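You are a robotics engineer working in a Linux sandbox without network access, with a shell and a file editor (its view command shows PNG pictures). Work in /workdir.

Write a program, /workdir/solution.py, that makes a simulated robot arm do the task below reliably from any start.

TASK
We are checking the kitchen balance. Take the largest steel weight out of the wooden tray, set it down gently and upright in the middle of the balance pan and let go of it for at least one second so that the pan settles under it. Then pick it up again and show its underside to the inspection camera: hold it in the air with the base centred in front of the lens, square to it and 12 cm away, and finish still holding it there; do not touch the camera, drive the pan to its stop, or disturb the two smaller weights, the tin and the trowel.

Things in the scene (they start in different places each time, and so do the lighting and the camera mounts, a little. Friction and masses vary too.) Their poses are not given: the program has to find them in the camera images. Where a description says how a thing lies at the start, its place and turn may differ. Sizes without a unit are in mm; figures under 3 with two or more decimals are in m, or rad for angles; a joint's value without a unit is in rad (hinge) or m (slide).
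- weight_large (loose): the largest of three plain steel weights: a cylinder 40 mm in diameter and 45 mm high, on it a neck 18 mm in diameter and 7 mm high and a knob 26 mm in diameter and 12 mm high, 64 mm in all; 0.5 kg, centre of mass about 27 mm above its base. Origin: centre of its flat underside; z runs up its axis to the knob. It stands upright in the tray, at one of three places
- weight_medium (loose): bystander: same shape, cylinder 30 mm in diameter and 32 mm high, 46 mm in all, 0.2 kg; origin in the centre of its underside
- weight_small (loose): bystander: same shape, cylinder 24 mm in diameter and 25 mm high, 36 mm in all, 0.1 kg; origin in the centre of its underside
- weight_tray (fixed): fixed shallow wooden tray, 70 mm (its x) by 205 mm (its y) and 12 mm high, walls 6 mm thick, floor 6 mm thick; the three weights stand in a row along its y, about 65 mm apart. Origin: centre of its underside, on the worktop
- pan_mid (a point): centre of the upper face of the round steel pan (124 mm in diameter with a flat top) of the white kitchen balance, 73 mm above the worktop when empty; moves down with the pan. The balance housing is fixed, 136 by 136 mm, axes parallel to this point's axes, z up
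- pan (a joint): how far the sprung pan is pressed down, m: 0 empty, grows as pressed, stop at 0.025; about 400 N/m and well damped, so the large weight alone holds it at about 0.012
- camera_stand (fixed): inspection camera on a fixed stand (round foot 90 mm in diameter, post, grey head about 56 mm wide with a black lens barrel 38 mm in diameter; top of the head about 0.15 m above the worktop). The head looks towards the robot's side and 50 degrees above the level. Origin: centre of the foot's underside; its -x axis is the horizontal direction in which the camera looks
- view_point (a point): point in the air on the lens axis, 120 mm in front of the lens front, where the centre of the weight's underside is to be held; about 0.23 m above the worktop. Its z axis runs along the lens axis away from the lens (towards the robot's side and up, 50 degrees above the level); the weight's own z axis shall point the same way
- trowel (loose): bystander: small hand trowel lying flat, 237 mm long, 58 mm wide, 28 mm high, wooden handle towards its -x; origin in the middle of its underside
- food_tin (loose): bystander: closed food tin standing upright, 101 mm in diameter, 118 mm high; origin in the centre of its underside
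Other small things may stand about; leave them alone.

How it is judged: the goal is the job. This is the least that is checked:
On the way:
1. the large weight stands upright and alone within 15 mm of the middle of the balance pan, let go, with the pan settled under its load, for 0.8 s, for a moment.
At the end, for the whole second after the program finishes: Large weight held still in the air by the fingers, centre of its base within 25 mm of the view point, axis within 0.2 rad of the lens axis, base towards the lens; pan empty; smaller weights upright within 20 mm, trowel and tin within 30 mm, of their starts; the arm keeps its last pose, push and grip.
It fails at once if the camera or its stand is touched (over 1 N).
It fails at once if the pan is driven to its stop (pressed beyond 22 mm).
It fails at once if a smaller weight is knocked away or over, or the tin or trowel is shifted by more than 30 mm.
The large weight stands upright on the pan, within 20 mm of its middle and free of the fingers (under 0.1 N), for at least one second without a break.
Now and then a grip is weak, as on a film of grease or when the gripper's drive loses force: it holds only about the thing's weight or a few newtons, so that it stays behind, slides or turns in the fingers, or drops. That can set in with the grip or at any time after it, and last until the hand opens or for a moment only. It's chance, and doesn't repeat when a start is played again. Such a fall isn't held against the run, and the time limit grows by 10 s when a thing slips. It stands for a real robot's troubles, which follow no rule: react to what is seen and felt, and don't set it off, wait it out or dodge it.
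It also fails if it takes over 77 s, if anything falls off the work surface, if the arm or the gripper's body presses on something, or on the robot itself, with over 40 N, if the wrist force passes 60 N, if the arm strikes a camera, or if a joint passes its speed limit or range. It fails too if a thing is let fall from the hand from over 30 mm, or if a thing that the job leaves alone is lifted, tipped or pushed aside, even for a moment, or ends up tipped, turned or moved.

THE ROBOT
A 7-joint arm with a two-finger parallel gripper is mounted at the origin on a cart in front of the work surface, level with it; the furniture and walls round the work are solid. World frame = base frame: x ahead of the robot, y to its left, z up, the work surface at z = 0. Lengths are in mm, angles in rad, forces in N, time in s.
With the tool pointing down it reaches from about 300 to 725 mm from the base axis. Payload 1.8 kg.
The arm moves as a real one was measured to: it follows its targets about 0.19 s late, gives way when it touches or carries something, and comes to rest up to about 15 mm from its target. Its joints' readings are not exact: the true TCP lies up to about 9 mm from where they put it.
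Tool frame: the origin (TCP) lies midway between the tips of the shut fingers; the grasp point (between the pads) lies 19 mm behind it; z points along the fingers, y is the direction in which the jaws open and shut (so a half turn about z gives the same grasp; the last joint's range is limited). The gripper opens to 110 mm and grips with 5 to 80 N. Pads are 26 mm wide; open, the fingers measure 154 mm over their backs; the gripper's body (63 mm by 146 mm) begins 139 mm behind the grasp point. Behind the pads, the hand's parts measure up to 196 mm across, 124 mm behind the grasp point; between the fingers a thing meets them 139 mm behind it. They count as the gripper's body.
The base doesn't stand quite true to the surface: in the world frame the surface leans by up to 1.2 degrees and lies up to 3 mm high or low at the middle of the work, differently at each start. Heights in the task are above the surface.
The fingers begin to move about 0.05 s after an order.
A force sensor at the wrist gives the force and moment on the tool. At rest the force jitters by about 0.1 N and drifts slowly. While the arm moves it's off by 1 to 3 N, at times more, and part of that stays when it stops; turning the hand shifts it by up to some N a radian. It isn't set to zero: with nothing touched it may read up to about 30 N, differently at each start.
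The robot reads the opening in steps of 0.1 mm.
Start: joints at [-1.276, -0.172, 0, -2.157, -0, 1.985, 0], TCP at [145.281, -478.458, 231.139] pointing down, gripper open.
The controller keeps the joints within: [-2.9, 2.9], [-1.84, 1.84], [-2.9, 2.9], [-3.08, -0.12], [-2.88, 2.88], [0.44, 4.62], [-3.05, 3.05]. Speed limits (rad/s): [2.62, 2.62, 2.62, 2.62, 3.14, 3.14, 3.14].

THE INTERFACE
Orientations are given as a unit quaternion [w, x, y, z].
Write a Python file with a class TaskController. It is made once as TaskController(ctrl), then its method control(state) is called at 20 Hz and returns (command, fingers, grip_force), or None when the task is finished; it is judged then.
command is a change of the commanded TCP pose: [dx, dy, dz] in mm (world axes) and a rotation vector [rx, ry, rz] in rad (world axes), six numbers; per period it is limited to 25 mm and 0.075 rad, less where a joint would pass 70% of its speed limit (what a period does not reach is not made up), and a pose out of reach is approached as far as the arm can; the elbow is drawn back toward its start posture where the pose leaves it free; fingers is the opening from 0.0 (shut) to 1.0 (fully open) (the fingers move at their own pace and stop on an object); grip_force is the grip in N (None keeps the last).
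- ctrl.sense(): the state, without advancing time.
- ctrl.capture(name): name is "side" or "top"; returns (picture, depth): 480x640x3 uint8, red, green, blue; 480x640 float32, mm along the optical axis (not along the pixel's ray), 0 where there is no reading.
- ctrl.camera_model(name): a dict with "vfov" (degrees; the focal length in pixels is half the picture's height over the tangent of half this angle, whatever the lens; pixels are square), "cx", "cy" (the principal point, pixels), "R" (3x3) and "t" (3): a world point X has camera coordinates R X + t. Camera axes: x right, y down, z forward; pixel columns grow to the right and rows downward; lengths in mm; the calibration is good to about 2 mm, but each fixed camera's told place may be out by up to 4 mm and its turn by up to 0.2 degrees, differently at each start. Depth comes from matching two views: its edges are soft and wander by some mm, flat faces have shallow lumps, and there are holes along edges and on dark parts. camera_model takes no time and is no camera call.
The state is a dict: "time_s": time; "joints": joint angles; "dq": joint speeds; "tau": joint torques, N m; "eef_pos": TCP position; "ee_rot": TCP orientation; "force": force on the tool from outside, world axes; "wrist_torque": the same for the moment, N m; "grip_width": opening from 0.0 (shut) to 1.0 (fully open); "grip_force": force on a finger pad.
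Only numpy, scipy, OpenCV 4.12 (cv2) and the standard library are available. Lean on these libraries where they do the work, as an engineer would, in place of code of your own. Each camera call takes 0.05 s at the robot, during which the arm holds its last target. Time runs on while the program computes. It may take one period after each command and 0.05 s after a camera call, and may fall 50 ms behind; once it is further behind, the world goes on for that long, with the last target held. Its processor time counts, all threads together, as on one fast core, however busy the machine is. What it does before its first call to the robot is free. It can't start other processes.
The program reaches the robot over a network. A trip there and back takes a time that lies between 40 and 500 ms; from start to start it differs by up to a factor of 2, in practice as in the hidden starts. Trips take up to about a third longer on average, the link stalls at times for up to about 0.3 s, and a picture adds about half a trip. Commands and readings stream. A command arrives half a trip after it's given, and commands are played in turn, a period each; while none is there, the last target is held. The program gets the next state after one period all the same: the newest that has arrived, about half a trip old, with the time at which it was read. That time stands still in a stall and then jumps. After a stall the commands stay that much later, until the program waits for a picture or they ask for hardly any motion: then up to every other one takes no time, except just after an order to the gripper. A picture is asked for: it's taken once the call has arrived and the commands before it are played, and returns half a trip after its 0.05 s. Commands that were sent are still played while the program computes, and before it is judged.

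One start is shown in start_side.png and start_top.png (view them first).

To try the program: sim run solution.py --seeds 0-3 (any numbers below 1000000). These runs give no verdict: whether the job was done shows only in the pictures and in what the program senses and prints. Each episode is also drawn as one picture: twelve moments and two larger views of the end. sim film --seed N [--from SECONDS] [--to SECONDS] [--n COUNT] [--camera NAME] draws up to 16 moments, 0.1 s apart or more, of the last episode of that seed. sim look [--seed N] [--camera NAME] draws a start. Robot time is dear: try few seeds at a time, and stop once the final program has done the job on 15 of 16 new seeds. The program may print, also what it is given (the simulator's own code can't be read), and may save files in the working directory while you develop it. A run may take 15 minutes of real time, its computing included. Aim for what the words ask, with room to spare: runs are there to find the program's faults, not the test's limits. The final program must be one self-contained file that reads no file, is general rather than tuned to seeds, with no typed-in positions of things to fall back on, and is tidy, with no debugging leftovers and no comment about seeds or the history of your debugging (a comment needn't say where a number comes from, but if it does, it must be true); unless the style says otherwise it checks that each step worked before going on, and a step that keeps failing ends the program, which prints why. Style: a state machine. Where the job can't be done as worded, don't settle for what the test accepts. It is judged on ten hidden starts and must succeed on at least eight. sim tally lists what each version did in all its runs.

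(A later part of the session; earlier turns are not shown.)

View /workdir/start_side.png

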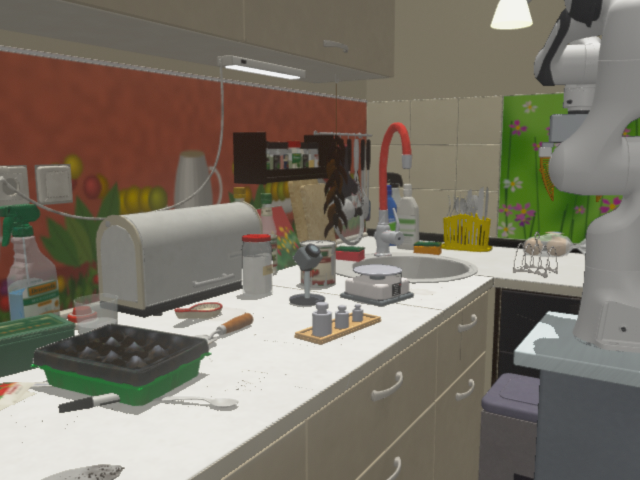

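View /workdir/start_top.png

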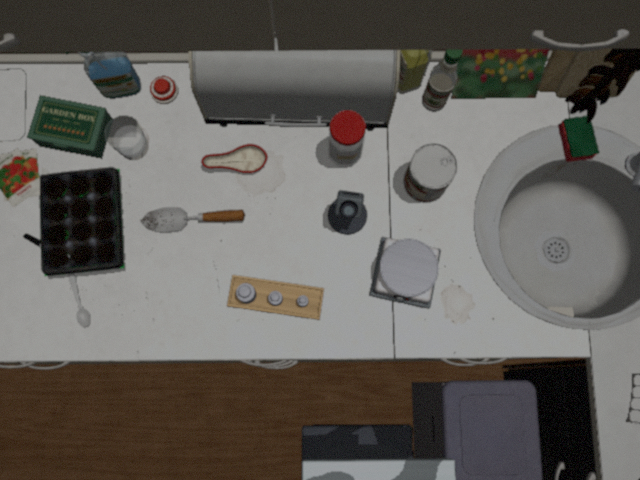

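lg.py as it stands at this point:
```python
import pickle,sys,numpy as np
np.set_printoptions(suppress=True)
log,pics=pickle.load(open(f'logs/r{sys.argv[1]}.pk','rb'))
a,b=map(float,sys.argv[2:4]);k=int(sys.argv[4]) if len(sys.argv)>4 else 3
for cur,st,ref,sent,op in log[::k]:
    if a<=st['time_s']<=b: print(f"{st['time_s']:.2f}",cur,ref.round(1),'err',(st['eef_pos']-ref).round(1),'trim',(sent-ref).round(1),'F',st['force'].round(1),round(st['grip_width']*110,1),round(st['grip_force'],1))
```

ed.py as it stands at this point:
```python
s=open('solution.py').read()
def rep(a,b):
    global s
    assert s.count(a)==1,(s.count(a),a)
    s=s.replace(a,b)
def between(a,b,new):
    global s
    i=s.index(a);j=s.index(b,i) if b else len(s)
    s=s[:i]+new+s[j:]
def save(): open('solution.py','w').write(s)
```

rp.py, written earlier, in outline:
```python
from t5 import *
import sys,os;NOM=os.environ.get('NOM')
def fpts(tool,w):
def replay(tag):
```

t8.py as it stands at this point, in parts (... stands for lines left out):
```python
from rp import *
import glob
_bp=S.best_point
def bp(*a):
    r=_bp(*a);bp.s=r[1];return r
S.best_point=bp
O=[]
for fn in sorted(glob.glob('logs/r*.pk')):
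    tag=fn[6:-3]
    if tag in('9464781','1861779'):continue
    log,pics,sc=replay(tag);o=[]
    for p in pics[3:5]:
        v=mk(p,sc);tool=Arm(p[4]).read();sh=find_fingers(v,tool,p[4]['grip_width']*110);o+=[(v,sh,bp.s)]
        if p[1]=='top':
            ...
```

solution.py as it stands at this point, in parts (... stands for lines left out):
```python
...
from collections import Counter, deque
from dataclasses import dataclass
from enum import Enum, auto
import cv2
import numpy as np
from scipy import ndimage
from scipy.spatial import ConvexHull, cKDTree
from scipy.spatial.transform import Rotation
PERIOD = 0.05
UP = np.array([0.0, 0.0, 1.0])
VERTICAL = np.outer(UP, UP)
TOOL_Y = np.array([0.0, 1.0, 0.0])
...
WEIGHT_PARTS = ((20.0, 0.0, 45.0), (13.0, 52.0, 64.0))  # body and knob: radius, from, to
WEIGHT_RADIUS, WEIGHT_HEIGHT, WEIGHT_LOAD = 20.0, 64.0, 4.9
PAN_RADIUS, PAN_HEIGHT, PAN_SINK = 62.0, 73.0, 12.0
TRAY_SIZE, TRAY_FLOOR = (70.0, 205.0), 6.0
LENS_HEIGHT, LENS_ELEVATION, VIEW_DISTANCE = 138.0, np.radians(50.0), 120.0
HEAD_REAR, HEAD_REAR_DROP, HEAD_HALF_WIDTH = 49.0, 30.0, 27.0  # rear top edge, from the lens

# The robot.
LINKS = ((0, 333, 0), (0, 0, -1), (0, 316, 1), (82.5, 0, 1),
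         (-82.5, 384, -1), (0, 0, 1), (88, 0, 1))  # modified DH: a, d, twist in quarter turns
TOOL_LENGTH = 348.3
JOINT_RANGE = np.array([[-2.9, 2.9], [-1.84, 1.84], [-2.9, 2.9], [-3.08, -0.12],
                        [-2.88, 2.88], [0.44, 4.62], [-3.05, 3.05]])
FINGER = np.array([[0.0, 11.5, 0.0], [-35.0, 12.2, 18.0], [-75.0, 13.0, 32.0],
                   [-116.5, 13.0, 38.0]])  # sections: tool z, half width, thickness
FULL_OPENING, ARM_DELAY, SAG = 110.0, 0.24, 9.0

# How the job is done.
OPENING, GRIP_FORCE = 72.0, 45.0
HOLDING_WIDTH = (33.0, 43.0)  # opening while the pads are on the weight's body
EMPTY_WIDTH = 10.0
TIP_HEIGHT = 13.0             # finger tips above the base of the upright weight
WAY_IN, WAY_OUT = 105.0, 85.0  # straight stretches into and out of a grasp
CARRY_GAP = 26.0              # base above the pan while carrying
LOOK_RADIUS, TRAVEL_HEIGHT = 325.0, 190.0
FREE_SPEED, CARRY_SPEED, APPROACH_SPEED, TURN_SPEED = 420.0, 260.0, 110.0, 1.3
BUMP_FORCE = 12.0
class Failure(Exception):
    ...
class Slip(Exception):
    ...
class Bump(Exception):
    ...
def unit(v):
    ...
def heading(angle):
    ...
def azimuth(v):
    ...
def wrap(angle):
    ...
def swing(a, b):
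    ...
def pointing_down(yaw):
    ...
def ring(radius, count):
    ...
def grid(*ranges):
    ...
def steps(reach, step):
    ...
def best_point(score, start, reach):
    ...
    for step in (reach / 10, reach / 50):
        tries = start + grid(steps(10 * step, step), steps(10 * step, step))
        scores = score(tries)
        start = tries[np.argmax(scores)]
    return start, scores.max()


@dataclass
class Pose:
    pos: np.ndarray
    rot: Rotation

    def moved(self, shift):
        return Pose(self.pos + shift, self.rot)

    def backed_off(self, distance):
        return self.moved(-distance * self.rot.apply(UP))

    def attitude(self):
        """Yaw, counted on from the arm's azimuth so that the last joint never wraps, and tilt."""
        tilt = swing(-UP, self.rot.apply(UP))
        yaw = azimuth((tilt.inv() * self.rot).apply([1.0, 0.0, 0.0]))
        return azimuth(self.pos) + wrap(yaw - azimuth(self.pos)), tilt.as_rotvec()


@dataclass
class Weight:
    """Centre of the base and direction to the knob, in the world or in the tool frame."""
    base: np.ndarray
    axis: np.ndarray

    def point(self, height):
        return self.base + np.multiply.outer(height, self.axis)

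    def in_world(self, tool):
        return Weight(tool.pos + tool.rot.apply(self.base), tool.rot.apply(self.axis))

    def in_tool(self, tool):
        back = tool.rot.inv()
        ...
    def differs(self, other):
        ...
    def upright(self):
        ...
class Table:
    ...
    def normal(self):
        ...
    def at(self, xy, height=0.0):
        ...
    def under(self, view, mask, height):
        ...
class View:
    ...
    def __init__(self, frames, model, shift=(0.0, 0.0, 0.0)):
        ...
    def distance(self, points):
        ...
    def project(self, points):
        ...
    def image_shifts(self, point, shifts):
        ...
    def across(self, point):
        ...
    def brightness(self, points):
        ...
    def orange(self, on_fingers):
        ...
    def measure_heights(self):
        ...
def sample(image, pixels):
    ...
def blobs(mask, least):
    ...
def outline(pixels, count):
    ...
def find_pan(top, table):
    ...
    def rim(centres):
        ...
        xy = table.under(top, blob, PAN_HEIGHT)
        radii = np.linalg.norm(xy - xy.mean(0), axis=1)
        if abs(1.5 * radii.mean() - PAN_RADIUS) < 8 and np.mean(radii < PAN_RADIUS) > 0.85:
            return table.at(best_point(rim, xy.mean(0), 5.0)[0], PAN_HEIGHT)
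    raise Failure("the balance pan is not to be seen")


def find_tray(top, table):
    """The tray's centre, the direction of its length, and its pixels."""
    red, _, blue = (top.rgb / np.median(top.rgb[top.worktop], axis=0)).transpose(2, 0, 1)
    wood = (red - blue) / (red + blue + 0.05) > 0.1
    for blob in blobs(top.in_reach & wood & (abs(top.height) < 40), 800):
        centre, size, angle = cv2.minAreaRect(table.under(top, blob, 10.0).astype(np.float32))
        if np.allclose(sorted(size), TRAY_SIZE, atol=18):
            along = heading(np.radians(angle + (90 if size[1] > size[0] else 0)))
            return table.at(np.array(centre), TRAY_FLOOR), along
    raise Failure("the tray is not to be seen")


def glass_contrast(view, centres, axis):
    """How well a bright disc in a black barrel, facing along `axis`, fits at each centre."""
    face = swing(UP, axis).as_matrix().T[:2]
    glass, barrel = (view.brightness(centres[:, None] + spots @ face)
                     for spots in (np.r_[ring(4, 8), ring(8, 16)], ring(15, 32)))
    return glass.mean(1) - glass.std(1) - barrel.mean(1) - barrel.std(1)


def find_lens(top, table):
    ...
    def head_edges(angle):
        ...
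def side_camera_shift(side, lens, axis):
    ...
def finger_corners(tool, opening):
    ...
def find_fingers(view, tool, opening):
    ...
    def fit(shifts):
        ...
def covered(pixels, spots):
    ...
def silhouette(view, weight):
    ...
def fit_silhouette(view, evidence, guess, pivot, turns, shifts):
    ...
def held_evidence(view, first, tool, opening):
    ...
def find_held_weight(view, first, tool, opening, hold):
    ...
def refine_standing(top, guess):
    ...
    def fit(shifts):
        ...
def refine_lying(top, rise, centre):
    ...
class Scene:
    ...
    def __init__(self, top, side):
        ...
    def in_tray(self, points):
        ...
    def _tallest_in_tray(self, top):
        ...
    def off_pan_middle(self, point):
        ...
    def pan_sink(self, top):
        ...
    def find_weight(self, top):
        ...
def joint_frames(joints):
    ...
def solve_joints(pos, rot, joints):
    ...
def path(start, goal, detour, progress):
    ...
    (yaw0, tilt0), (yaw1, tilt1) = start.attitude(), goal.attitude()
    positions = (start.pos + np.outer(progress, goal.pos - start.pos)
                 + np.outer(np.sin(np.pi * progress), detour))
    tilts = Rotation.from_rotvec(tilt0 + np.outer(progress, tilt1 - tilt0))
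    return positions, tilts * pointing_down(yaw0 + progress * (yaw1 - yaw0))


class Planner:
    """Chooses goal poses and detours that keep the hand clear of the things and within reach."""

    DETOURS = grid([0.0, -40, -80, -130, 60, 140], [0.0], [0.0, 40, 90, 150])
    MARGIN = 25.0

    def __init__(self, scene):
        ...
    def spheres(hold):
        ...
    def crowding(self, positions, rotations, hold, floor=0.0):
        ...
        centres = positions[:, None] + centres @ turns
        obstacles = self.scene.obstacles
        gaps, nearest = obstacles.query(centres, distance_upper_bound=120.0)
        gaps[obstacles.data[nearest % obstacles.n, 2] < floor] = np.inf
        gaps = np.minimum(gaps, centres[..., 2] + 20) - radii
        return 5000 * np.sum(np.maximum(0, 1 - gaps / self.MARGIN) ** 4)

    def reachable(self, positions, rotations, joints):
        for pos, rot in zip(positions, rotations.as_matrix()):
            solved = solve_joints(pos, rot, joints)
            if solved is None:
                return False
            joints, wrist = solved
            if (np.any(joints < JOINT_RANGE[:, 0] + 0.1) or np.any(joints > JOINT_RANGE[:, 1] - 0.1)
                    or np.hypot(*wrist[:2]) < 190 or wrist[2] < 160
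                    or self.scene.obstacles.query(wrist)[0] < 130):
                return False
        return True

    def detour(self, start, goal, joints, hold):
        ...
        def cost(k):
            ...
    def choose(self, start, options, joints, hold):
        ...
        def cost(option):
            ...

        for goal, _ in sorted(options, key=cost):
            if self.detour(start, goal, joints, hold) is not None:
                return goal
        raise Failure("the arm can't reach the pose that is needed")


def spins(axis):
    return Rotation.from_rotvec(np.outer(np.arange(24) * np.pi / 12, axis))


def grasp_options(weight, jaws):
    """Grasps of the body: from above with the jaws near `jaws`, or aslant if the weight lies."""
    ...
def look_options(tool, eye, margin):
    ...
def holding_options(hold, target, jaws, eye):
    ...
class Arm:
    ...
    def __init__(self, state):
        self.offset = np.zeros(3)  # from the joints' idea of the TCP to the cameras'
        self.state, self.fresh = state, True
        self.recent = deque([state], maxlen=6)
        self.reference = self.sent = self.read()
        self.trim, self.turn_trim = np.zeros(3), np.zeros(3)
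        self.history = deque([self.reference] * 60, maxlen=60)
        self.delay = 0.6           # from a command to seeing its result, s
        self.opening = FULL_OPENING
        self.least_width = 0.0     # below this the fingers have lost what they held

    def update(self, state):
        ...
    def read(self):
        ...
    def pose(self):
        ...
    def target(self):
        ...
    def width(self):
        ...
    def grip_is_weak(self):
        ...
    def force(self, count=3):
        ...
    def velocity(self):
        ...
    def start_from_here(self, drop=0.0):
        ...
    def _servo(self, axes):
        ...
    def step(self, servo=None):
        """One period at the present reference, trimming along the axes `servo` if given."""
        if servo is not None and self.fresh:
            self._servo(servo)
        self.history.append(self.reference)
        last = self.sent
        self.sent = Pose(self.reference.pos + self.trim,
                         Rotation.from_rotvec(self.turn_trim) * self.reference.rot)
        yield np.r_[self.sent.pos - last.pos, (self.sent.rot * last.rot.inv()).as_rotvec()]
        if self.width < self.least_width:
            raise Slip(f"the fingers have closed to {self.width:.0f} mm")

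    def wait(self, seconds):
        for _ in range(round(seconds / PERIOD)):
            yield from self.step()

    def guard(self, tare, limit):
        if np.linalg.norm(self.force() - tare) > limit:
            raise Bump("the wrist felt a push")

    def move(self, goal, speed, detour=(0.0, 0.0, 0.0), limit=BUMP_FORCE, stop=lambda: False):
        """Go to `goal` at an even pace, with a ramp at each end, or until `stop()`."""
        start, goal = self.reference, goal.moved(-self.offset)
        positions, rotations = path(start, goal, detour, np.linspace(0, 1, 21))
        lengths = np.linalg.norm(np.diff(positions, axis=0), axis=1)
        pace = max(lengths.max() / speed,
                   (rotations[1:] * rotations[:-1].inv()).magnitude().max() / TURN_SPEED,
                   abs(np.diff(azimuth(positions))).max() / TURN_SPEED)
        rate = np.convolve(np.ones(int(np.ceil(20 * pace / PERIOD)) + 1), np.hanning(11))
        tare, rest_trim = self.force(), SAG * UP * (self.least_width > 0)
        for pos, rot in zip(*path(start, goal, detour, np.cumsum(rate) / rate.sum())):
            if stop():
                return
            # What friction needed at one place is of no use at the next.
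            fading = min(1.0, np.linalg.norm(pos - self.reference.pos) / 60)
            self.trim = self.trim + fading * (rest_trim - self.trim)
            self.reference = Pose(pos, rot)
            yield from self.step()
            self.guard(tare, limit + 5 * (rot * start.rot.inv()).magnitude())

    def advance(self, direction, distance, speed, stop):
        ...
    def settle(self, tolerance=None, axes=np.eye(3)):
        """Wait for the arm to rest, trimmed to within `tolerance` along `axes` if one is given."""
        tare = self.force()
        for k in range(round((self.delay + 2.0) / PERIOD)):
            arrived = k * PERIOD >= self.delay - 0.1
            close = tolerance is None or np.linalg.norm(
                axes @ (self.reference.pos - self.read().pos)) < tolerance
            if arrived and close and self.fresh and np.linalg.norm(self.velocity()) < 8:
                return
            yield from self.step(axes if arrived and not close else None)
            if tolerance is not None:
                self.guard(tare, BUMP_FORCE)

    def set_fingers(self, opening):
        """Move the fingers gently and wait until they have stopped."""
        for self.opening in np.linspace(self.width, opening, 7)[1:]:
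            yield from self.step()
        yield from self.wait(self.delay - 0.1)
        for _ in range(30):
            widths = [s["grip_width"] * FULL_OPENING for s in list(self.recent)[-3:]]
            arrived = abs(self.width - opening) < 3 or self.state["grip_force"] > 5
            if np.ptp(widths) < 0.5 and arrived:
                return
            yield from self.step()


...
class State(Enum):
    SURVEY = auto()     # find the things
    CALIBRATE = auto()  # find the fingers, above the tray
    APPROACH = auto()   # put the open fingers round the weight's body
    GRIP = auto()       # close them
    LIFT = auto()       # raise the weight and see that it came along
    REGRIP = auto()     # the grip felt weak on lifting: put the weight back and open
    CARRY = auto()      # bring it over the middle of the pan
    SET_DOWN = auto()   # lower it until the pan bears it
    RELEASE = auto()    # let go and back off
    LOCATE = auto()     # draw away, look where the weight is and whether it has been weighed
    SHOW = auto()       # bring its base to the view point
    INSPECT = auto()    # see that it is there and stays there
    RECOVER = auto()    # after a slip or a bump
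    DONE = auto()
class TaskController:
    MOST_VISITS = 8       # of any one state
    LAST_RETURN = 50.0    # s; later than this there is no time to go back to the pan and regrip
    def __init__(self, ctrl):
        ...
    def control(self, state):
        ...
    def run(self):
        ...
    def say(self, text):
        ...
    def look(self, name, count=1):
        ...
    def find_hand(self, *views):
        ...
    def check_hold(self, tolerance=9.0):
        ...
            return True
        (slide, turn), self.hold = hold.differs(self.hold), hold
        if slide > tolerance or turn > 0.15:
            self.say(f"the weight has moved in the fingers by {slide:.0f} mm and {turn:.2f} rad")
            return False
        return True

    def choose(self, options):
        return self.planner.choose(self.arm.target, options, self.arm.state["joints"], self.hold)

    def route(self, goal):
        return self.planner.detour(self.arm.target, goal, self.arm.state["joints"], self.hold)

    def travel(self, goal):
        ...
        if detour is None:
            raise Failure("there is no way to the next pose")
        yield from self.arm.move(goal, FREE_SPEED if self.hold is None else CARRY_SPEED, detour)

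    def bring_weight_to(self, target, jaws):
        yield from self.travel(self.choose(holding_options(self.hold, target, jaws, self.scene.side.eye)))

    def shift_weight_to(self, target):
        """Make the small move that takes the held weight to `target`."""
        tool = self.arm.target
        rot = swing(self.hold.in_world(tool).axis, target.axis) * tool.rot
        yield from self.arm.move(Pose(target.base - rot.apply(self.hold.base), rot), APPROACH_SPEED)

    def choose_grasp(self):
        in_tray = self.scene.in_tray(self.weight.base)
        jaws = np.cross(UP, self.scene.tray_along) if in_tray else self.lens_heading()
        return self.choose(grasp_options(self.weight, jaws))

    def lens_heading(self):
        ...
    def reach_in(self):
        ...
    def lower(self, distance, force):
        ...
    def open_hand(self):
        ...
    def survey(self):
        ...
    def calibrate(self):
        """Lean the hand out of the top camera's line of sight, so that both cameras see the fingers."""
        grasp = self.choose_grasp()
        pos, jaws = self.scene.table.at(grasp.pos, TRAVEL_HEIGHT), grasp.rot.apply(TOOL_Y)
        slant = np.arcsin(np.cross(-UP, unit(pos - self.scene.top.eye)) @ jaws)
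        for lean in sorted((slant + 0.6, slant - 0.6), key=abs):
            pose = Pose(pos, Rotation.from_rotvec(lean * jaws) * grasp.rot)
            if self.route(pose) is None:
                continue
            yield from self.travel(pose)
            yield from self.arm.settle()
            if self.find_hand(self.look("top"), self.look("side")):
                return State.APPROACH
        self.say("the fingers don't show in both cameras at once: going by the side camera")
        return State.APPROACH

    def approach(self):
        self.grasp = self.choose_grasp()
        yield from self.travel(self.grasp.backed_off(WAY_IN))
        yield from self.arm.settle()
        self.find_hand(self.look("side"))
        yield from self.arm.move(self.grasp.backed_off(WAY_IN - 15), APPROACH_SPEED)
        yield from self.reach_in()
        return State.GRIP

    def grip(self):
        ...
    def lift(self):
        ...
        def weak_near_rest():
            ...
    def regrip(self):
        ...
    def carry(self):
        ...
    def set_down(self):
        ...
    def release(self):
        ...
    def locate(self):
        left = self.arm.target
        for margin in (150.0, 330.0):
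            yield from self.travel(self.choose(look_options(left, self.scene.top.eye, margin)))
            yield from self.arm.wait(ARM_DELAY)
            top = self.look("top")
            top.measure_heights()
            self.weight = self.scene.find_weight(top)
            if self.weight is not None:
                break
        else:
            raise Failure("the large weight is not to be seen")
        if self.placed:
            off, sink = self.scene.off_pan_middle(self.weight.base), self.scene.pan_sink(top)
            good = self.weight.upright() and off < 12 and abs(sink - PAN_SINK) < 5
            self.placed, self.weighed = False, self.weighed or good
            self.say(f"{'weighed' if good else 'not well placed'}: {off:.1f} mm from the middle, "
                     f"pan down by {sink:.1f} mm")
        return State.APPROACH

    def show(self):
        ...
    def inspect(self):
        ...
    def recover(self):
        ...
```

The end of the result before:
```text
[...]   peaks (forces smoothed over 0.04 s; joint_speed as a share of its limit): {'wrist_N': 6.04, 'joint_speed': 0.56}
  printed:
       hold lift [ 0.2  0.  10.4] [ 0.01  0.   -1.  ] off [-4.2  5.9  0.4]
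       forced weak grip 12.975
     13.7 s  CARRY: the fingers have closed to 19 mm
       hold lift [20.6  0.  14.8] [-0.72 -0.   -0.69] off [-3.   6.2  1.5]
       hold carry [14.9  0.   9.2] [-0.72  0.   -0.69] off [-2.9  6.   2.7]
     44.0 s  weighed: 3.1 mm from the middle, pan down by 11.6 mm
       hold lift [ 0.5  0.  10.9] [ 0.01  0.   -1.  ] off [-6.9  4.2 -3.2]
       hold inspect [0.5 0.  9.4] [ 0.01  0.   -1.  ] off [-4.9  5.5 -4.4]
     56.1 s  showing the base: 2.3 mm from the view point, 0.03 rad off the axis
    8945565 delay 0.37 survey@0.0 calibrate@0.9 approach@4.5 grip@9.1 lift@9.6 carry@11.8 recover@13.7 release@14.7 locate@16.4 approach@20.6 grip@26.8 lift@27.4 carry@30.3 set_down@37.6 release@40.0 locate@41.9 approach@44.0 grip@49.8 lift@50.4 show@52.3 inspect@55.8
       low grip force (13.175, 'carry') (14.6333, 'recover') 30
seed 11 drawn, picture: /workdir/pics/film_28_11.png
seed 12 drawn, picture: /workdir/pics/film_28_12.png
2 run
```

```bash
cd /workdir; python3 rp.py 3283887 5738290 8945565 > /dev/null; python3 lg.py 3283887 5 13 6
```

View /workdir/m.png

View /workdir/pics/film_28_11.png

View /workdir/pics/film_28_12.png

```text
5.54 approach [554.3 357.9 187.9] err [ -3.3 -21.7   4.5] trim [0. 0. 0.] F [ 3.7 18.7 11. ] 72.0 0.0
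5.86 approach [557.2 355.9 156. ] err [ -6.4 -19.2  36. ] trim [0. 0. 0.] F [ 3.9 18.7 11. ] 72.0 0.0
6.16 approach [559.3 354.3 132.5] err [ -7.7 -17.9  43.4] trim [0. 0. 0.] F [ 2.5 19.5 11.4] 72.0 0.0
6.46 approach [559.4 354.3 131.8] err [  3.2 -37.8   8.5] trim [0. 0. 0.] F [ 4.2 17.2 11.6] 72.0 0.0
6.76 approach [559.4 354.3 131.8] err [  6.1 -34.8   2.8] trim [0. 0. 0.] F [ 3.8 18.5 11.3] 72.0 0.0
7.07 approach [559.4 354.3 131.8] err [ -1.1 -21.7   2.5] trim [0. 0. 0.] F [ 3.7 19.3 11. ] 72.0 0.0
7.36 approach [559.4 354.3 131.8] err [ -2.2 -21.2   4.7] trim [0. 0. 0.] F [ 3.6 18.8 11.4] 72.0 0.0
7.95 approach [558.6 353.9 126.8] err [ -1.9 -20.8   8.7] trim [0. 0. 0.] F [ 3.6 19.2 11.3] 72.0 0.0
8.26 approach [557.2 353.2 116.6] err [ -0.8 -19.3  16.7] trim [0. 0. 0.] F [ 3.7 19.2 12.1] 72.0 0.0
8.56 approach [557.1 353.2 112. ] err [ -5.1 -20.4   9.7] trim [1.6 3.1 0.1] F [ 3.3 19.  11. ] 72.0 0.0
8.86 approach [557.  353.3 105.3] err [ -5.2 -19.   12.4] trim [4.4 7.9 0.1] F [ 3.5 18.9 11.3] 72.0 0.0
9.16 approach [557.  353.3  98.5] err [ -5.7 -16.8  12.6] trim [ 7.4 12.6  0.2] F [ 3.7 18.9 11.5] 72.0 0.0
9.46 approach [556.9 353.4  91.8] err [ -4.4 -12.4  13.7] trim [10.1 17.3  0.2] F [ 3.5 18.8 11.1] 72.0 0.0
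9.76 approach [556.8 353.5  85. ] err [-1.5 -8.3 14.7] trim [11.7 21.9  0.3] F [ 3.5 18.8 11.4] 72.0 0.0
10.05 approach [556.7 353.6  74.1] err [ 0.8 -4.4 18.9] trim [11.8 25.   0.3] F [ 3.3 19.  11. ] 72.0 0.0
10.35 approach [556.4 353.8  52.5] err [-0.2 -0.8 31.7] trim [11.6 26.   0.3] F [ 3.7 18.9 11.5] 72.0 0.0
10.65 approach [556.2 354.   33.8] err [-3.1  1.7 31.5] trim [13.1 25.4  0.3] F [ 3.3 19.  11.2] 72.0 0.0
10.96 approach [556.1 354.1  26.5] err [-1.2  1.  17.1] trim [14.  24.7  0.3] F [ 3.9 19.3 10.6] 72.0 0.0
11.12 approach [556.1 354.1  26.5] err [-0.1 -0.3  9.9] trim [13.9 24.8  0.2] F [ 3.9 19.  11.3] 72.0 0.0
11.56 approach [556.1 354.1  26.5] err [ 0.4 -0.8  6.9] trim [13.7 25.2 -2.8] F [ 3.5 18.9 11.2] 72.0 0.0
11.86 approach [556.1 354.1  26.5] err [ 0.4 -0.1  6.9] trim [13.6 25.5 -6.4] F [ 3.6 19.  11.6] 72.0 0.0
12.14 approach [556.1 354.1  26.5] err [0.1 0.3 4.9] trim [13.4 25.3 -9.6] F [ 3.9 18.9 11.4] 72.0 0.0
12.45 approach [556.1 354.1  26.5] err [0.1 0.3 1.1] trim [ 13.4  25.3 -10.2] F [ 3.7 18.8 11.6] 72.0 0.0
12.75 grip [556.1 354.1  26.5] err [ 0.1  0.3 -1.7] trim [ 13.4  25.3 -10.2] F [ 3.7 18.9 11.6] 72.0 0.0
12.96 grip [556.1 354.1  26.5] err [ 0.1  0.4 -2.4] trim [ 13.4  25.3 -10.2] F [ 3.9 19.  11.6] 63.9 0.0
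```

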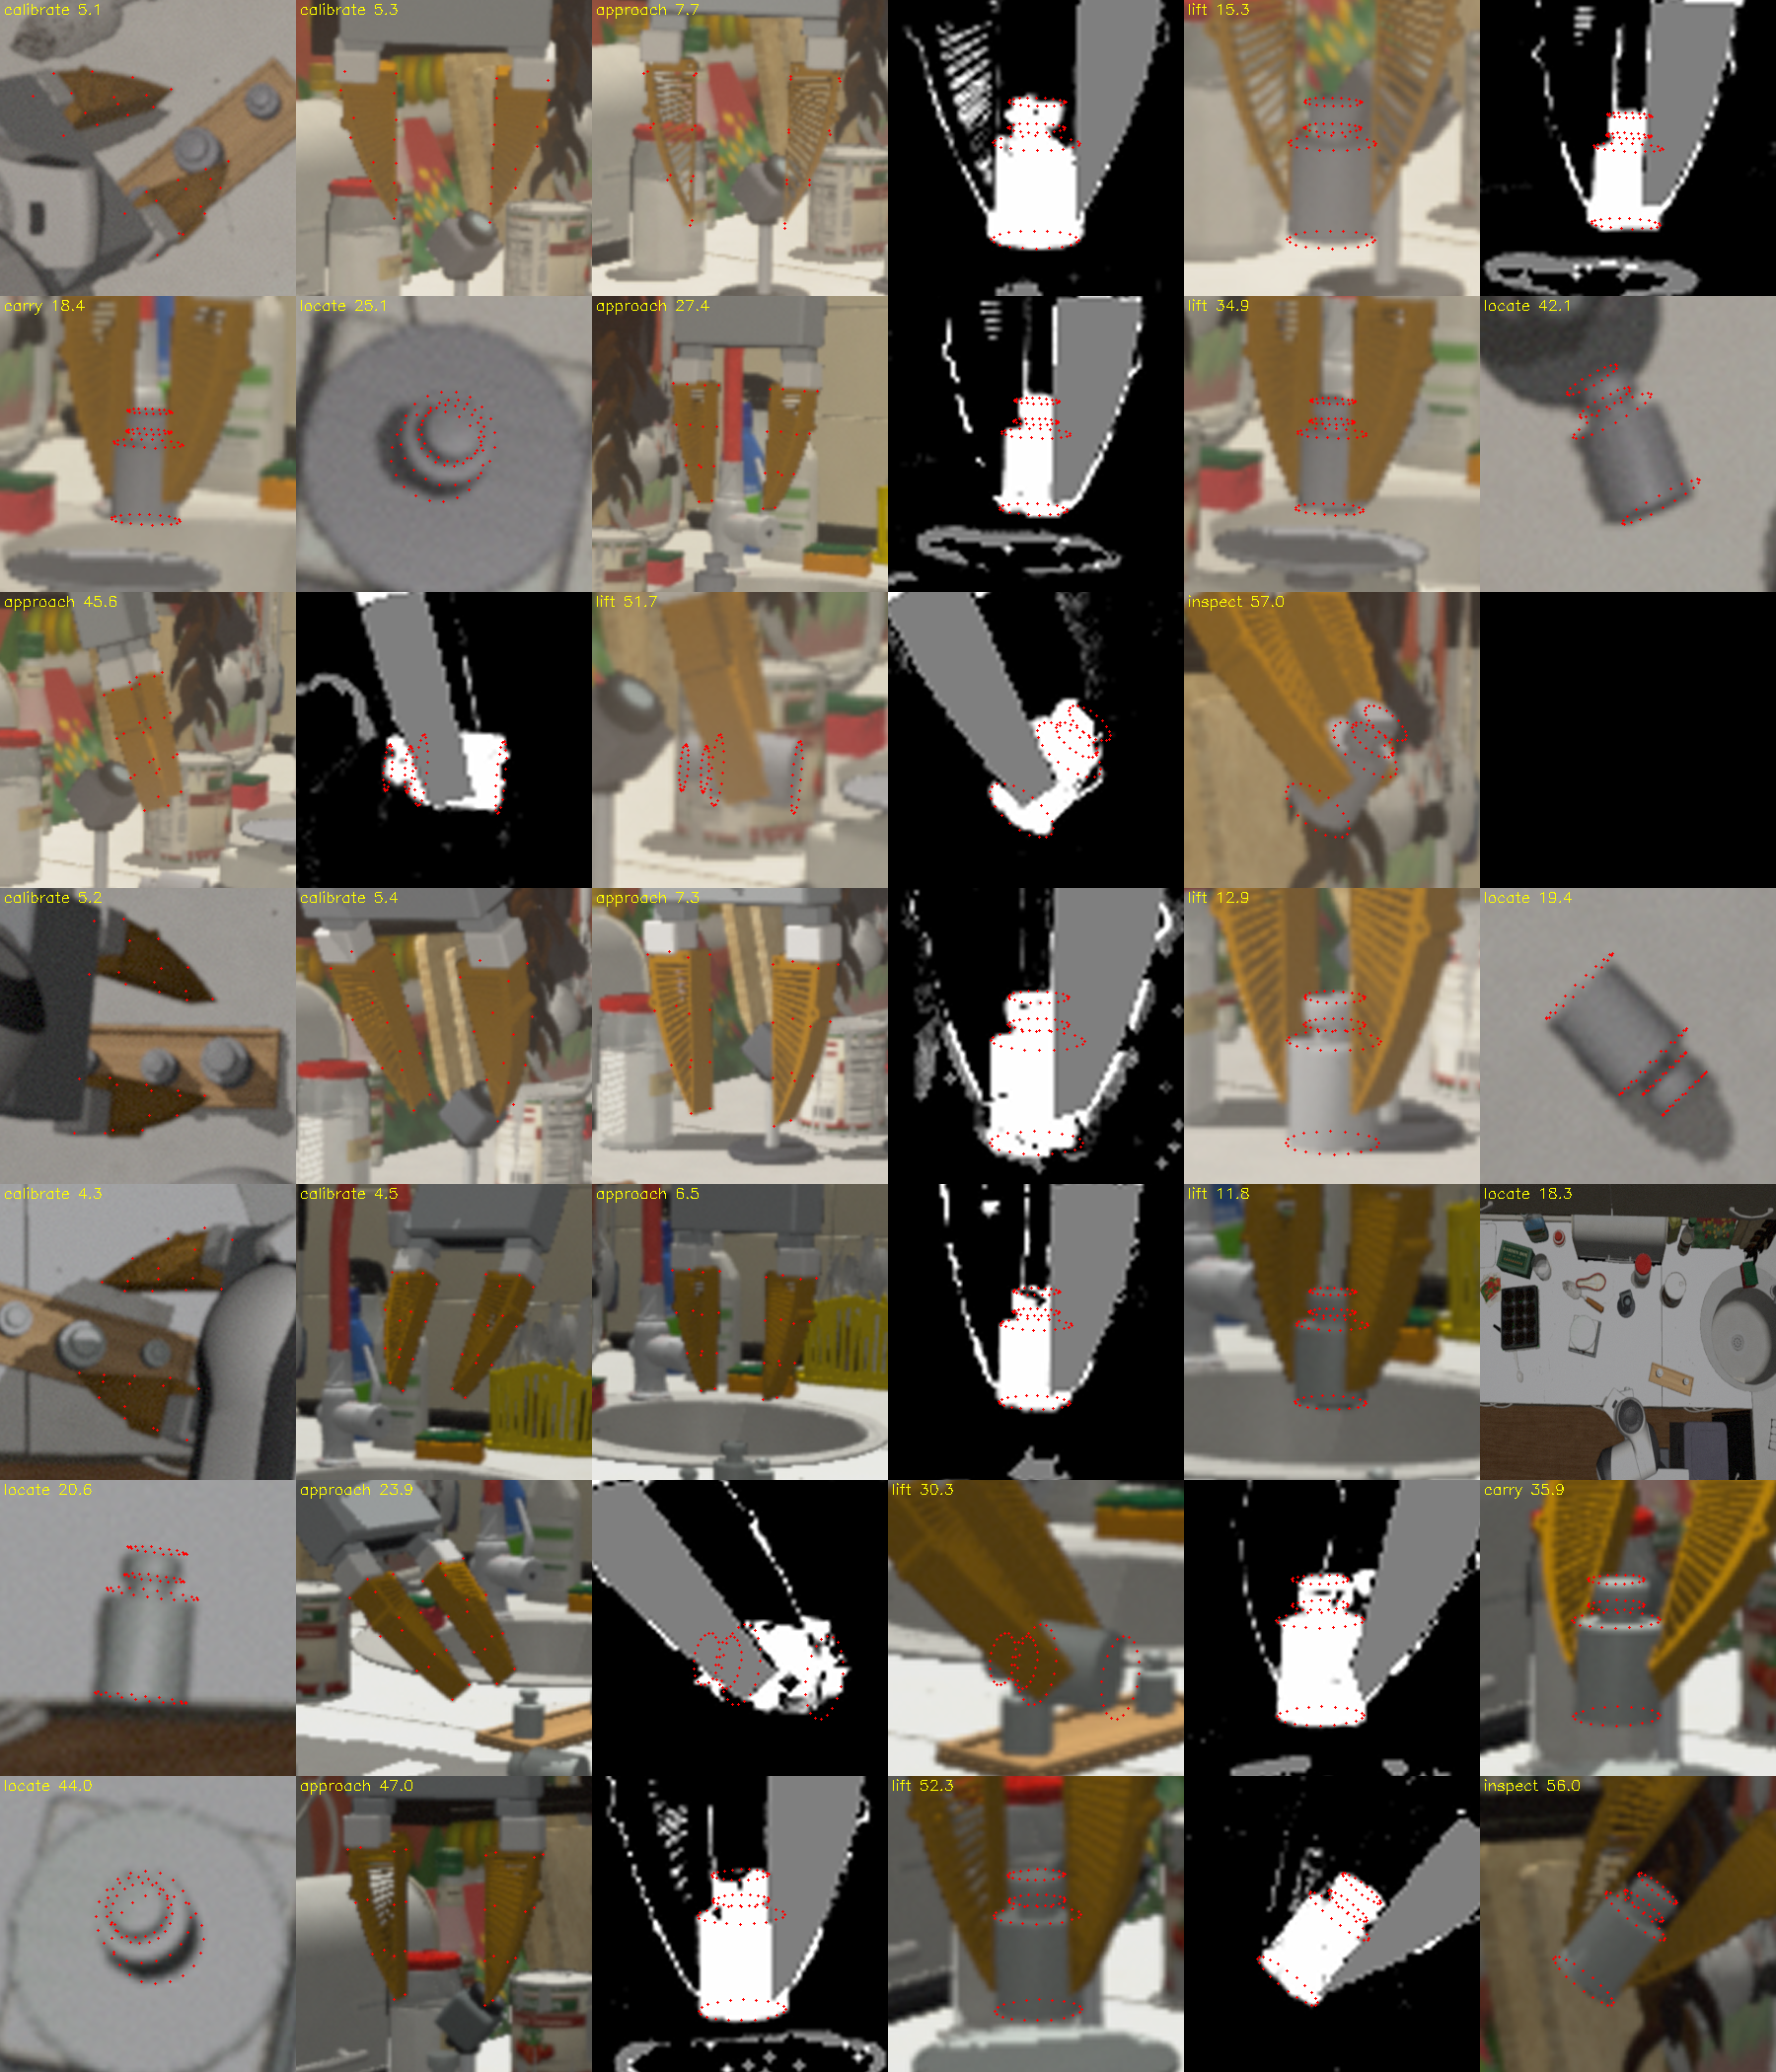

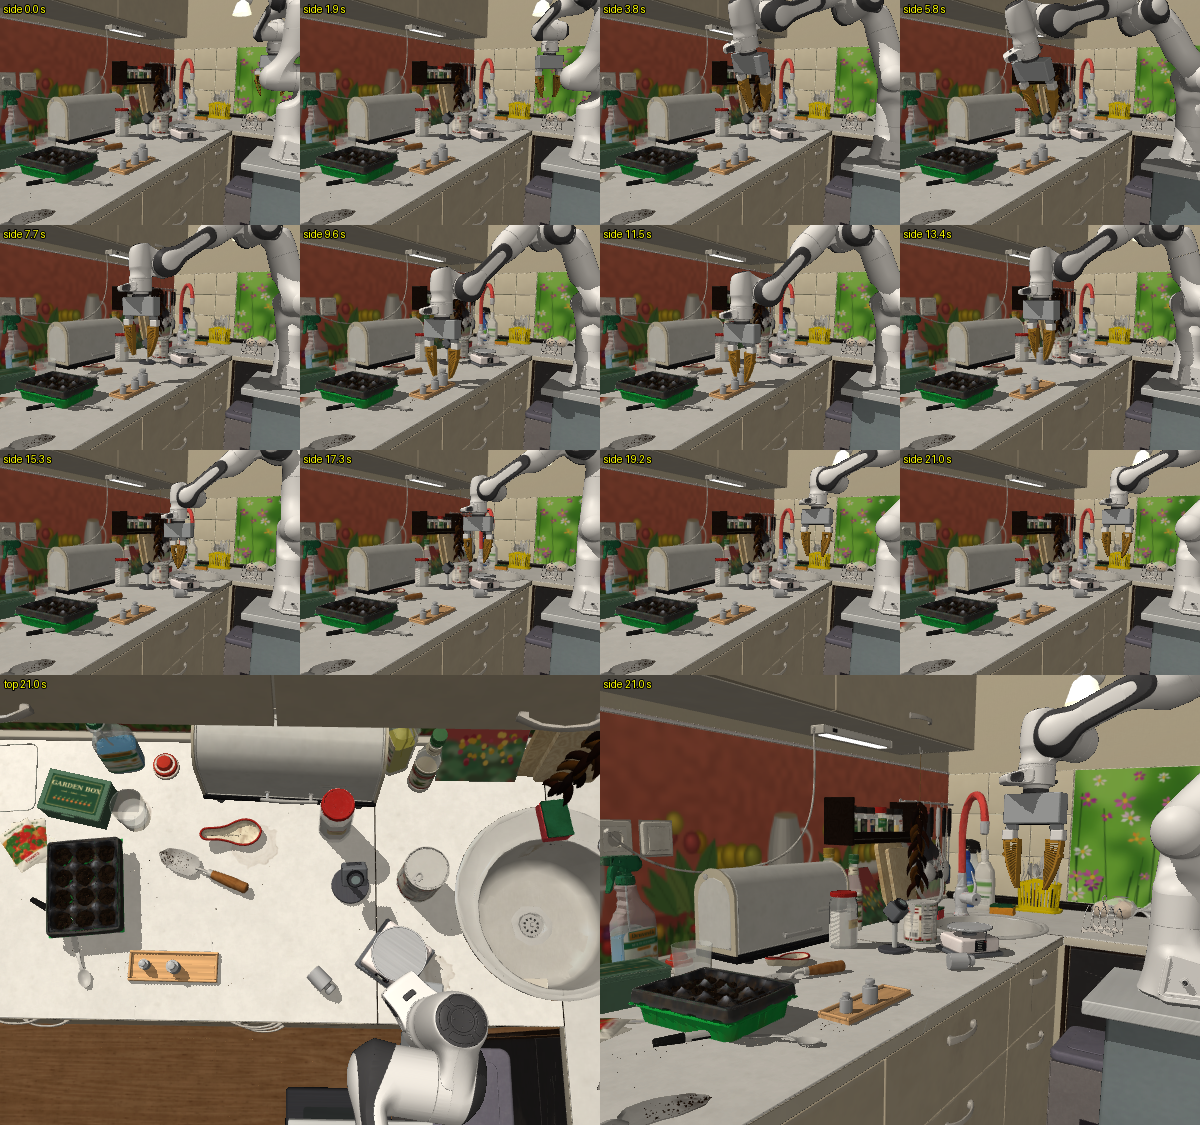

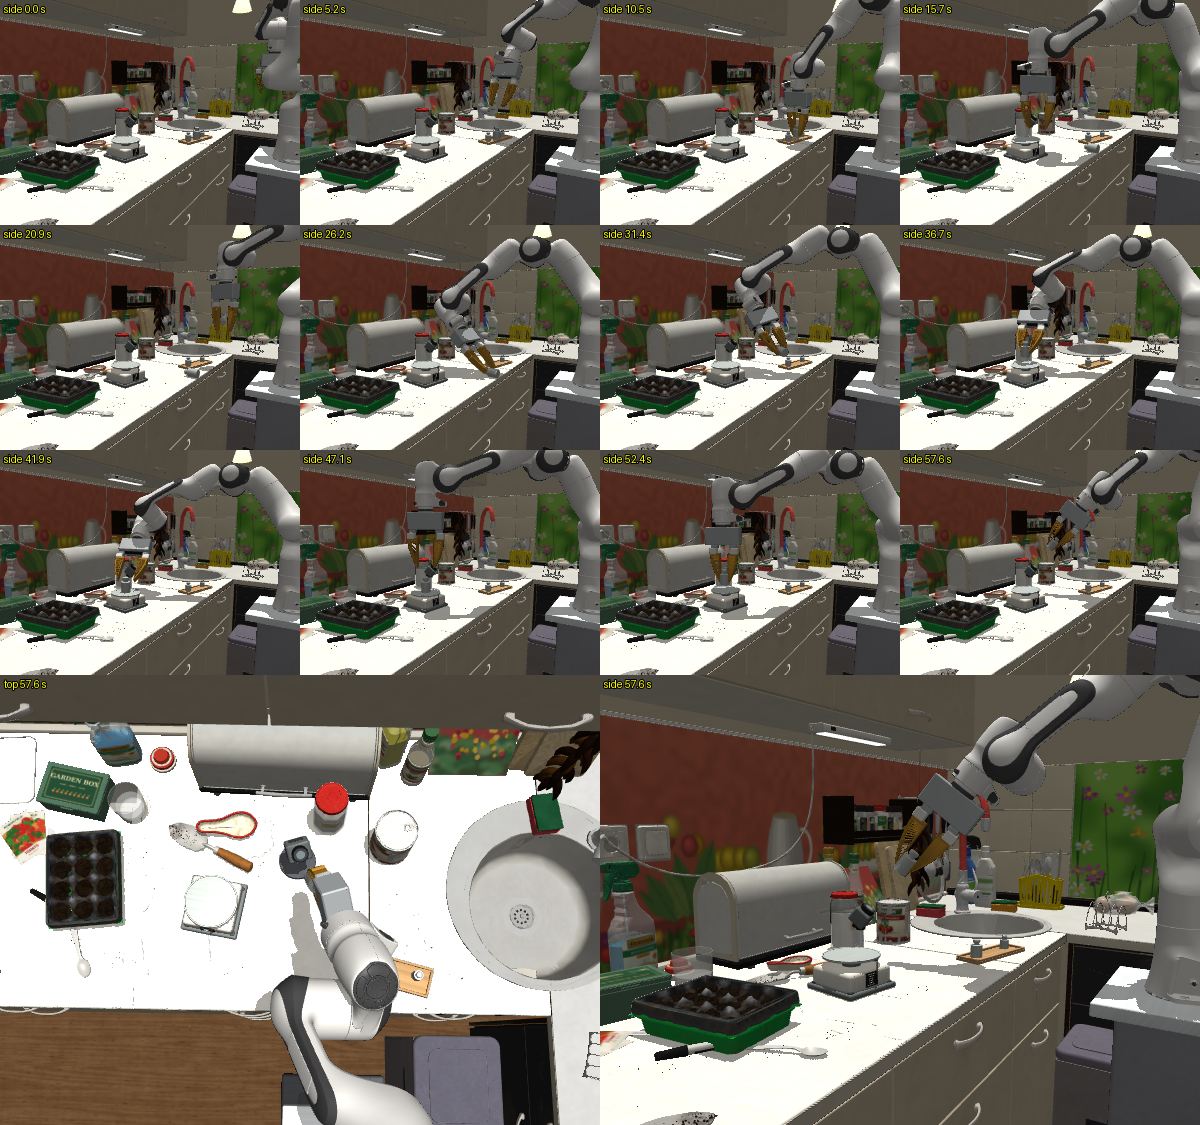

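```bash
cd /workdir; python3 - <<'E'
from ed import *
between('    def reachable(self','def spins(axis)','''    def joint_path(self, positions, rotations, joints):
        """The joints along the given poses, starting with `joints`; None if one is out of reach."""
        way = [joints]
        for pos, rot in zip(positions, rotations.as_matrix()):
            solved = solve_joints(pos, rot, way[-1])
            if solved is None:
                return None
            joints, wrist = solved
            if (np.any(joints < JOINT_RANGE[:, 0] + 0.1) or np.any(joints > JOINT_RANGE[:, 1] - 0.1)
                    or np.hypot(*wrist[:2]) < 190 or wrist[2] < 160
                    or self.scene.obstacles.query(wrist)[0] < 130):
                return None
            way.append(joints)
        return np.array(way)

    def route(self, start, goal, joints, hold):
        """The best way to `goal`, or None if the arm can't get there."""
        progress = np.linspace(0, 1, 21)[1:]
        straight, rotations = path(start, goal, np.zeros(3), progress)
        ways = [straight + np.outer(np.sin(np.pi * progress), d) for d in self.DETOURS]

        def cost(k):
            cramped = np.maximum(0, 380 - np.hypot(*ways[k][:, :2].T)).sum()
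            overboard = np.maximum(0, self.scene.front_edge + 90 - ways[k][:, 0]).sum()
            return (self.crowding(ways[k], rotations, hold) + np.linalg.norm(self.DETOURS[k])
                    + cramped + (0 if hold is None else overboard))

        for k in sorted(range(len(ways)), key=cost)[:3]:
            way = self.joint_path(ways[k][1::2], rotations[1::2], joints)
            if way is not None:
                least_time = 10 * np.max(abs(np.diff(way[1:], axis=0)) / JOINT_SPEED)
                return Route(goal, self.DETOURS[k], least_time, way[-1])
        return None

    def choose(self, start, options, joints, hold, way_in=0.0):
        """The route to the best of the (pose, dislike) options, to `way_in` short of the pose."""
        start_yaw = start.attitude()[0] - azimuth(start.pos)

        def line_in(goal):
            return (np.array([goal.backed_off(d).pos for d in np.linspace(way_in, 0, 3)]),
                    Rotation.concatenate([goal.rot] * 3))

        def cost(option):
            goal, dislike = option
            wrist_turn = abs(goal.attitude()[0] - azimuth(goal.pos) - start_yaw)
            return dislike + 20 * wrist_turn + self.crowding(*line_in(goal), hold, goal.pos[2] + 8)

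        for goal, _ in sorted(options, key=cost):
            route = self.route(start, goal.backed_off(way_in), joints, hold)
            if route and self.joint_path(*line_in(goal), route.last_joints) is not None:
                return route
        raise Failure("the arm can't reach the pose that is needed")


''')
rep('''class Planner:''','''@dataclass
class Route:
    goal: Pose
    detour: np.ndarray
    least_time: float  # that the joints need
    last_joints: np.ndarray


class Planner:''')
rep("FINGER = np.array","JOINT_SPEED = 0.52 * np.array([2.62] * 4 + [3.14] * 3)  # the controller cuts off at 70%\nFINGER = np.array")
rep('''    def move(self, goal, speed, detour=(0.0, 0.0, 0.0), limit=BUMP_FORCE, stop=lambda: False):''','''    def move(self, goal, speed, detour=(0.0, 0.0, 0.0), least_time=0.0, limit=BUMP_FORCE,
             stop=lambda: False):''')
between('''        lengths = np.linalg.norm(np.diff(positions''','''        tare, rest_trim''','''        stride = np.linalg.norm(np.diff(positions, axis=0), axis=1).max()
        turn = (rotations[1:] * rotations[:-1].inv()).magnitude().max()
        duration = max(20 * stride / speed, 20 * turn / TURN_SPEED, least_time)
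        rate = np.convolve(np.ones(int(duration / PERIOD) + 1), np.hanning(11))
''')
rep('''    def set_fingers(self''','''    def make_up_lost_motion(self):
        """At rest in free space: send again what the controller cut off the commands."""
        now = self.read()
        shift, turn = self.reference.pos - now.pos, (self.reference.rot * now.rot.inv()).as_rotvec()
        if np.linalg.norm(shift) > 16 or np.linalg.norm(turn) > 0.09:
            for _ in range(10):
                self.sent = Pose(self.sent.pos - shift / 10,
                                 Rotation.from_rotvec(-turn / 10) * self.sent.rot)
                yield from self.step()
            yield from self.settle()

    def set_fingers(self''')
between('    def choose(self, options)','    def shift_weight_to','''    def plan(self, options, way_in=0.0):
        return self.planner.choose(self.arm.target, options, self.arm.state["joints"], self.hold, way_in)

    def travel(self, route):
        speed = FREE_SPEED if self.hold is None else CARRY_SPEED
        yield from self.arm.move(route.goal, speed, route.detour, route.least_time)

    def arrive(self, route):
        yield from self.travel(route)
        yield from self.arm.settle()
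        yield from self.arm.make_up_lost_motion()

    def bring_weight_to(self, target, jaws):
        yield from self.arrive(self.plan(holding_options(self.hold, target, jaws, self.scene.side.eye)))

''')
rep('''    def choose_grasp(self):''','''    def plan_grasp(self):''')
rep("return self.choose(grasp_options(self.weight, jaws))","return self.plan(grasp_options(self.weight, jaws), WAY_IN)")
rep('''        grasp = self.choose_grasp()
        pos,''','''        grasp = self.plan_grasp().goal
        pos,''')
rep('''            if self.route(pose) is None:
                continue
            yield from self.travel(pose)
            yield from self.arm.settle()
''','''            route = self.planner.route(self.arm.target, pose, self.arm.state["joints"], None)
            if route is None:
                continue
            yield from self.arrive(route)
''')
rep('''        self.grasp = self.choose_grasp()
        yield from self.travel(self.grasp.backed_off(WAY_IN))
        yield from self.arm.settle()
''','''        route = self.plan_grasp()
        self.grasp = route.goal.backed_off(-WAY_IN)
        yield from self.arrive(route)
''')
rep("self.travel(self.choose(look_options","self.travel(self.plan(look_options")
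# settle: no need to sit out the delay again when the reference has been at rest
rep('''            arrived = k * PERIOD >= self.delay - 0.1
''','''            arrived = self.idle >= self.delay - 0.1
''')
rep("        for k in range(round((self.delay + 2.0) / PERIOD)):","        for _ in range(round((self.delay + 2.0) / PERIOD)):")
rep('''        self.history.append(self.reference)
        last''','''        self.idle = self.idle + PERIOD if self.reference is self.history[-1] else 0.0
        self.history.append(self.reference)
        last''')
rep('''                yield from self.step()
            yield from self.settle()

    def set_fingers''','''                yield from self.step()
            self.idle = 0.0
            yield from self.settle()

    def set_fingers''')
rep('''        self.opening = FULL_OPENING
''','''        self.idle = 0.0            # how long the reference has stood still, s
        self.opening = FULL_OPENING
''')
between('def find_tray','def glass_contrast','''def find_tray(top, table):
    """The tray's centre and the direction of its length: the wood-coloured patch of its size."""
    red, _, blue = (top.rgb / np.median(top.rgb[top.worktop], axis=0)).transpose(2, 0, 1)
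    warmth = (red - blue) / (red + blue + 0.05) * (top.in_reach & (abs(top.height) < 40))
    boxes = [cv2.minAreaRect(table.under(top, blob, 10.0).astype(np.float32))
             for level in (0.06, 0.1, 0.14, 0.18) for blob in blobs(warmth > level, 800)]
    misfits = [abs(np.sort(size) - TRAY_SIZE).max() for _, size, _ in boxes]
    if min(misfits, default=np.inf) > 20:
        raise Failure("the tray is not to be seen")
    centre, size, angle = boxes[np.argmin(misfits)]
    along = heading(np.radians(angle + (90 if size[1] > size[0] else 0)))
    return table.at(np.array(centre), TRAY_FLOOR), along


''')
save()
E
cat > t10.py <<'E'
from rp import *
import glob
_bp=S.best_point
def bp(*a):
    r=_bp(*a);bp.s=r[1];return r
S.best_point=bp
O=[];seen=set()
items=[(d['top'][:2],d['top_m'],d['side'][:1],d['side_m']) for d in load()]
for fn in sorted(glob.glob('logs/r*.pk')):
    log,p=pickle.load(open(fn,'rb'));items.append(([p[0][2],p[1][2]],p[0][3],[p[2][2]],p[2][3]))
for a,b,c,d in items:
    key=round(b['t'][0],3)
    if key in seen: continue
    seen.add(key)
    sc=Scene(View(a,b),View(c,d));side=View(c,d,sc.side_shift);L=sc.view_pose.point(-120.)
    s=glass_contrast(side,L[None],sc.lens_axis)[0]
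    g=grid(steps(16,1),steps(16,1));ss=glass_contrast(side,L+g@side.across(L),sc.lens_axis)
    print(sc.side_shift.round(1),'contrast',round(s),'2nd',round(ss[np.linalg.norm(g,axis=1)>6].max()),'facing',round(sc.lens_axis@unit(side.eye-L),2),sc.tray.round(),sc.first_weight.base.round())
    face=swing(UP,sc.lens_axis).as_matrix().T[:2]
    O+=[crop(side,L,20,L+ring(15,16)@face,220),crop(side,sc.pan,45,sc.table.at(sc.pan[:2]+ring(62,30),73),220)]
O+=[O[0]*0]*(-len(O)%8);cv2.imwrite('m.png',np.vstack([np.hstack(O[i:i+8]) for i in range(0,len(O),8)]))
E
python3 t10.py
```

View /workdir/m.png

```text
[-1.4 -0.8 -0.6] contrast 41 2nd -8 facing 0.42 [520.  -8.   6.] [544.  55.   6.]
[-2.1  0.  -7.3] contrast 57 2nd -10 facing 0.52 [557. 290.   8.] [550. 291.   8.]
[ 1.4  1.3 -1.9] contrast 46 2nd -3 facing 0.44 [543.  -3.   6.] [564.  57.   6.]
[ 1.8  3.1 -8.4] contrast -1 2nd -3 facing 0.33 [548. 405.  11.] [550. 404.  11.]
[ 3.6  3.  -3.3] contrast 40 2nd 0 facing 0.47 [561. 285.   5.] [567. 286.   5.]
[ 1.3  1.7 -3.4] contrast 53 2nd -9 facing 0.34 [490. -96.   2.] [ 468. -155.    1.]
[-0.9 -0.9  1.9] contrast 52 2nd -26 facing 0.57 [592. 378.   5.] [589. 382.   5.]
[-0.9 -1.   1.9] contrast 28 2nd -15 facing 0.45 [487. 210.   7.] [496. 210.   7.]
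[ 0.1  0.4 -1.6] contrast 48 2nd -3 facing 0.46 [527.  82.   5.] [508. 142.   6.]
[ -1.    1.5 -10.7] contrast 39 2nd -2 facing 0.35 [ 457. -113.    8.] [ 462. -108.    8.]
[ 1.4  1.7 -3.9] contrast 34 2nd -2 facing 0.52 [552. 354.   8.] [554. 358.   8.]
[12.1  7.8 -2.8] contrast 9 2nd -5 facing 0.39 [476. 429.   3.] [477. 368.   4.]
[ 2.2  1.9 -1.9] contrast 24 2nd -2 facing 0.3 [455. -80.   6.] [451. -80.   6.]
```

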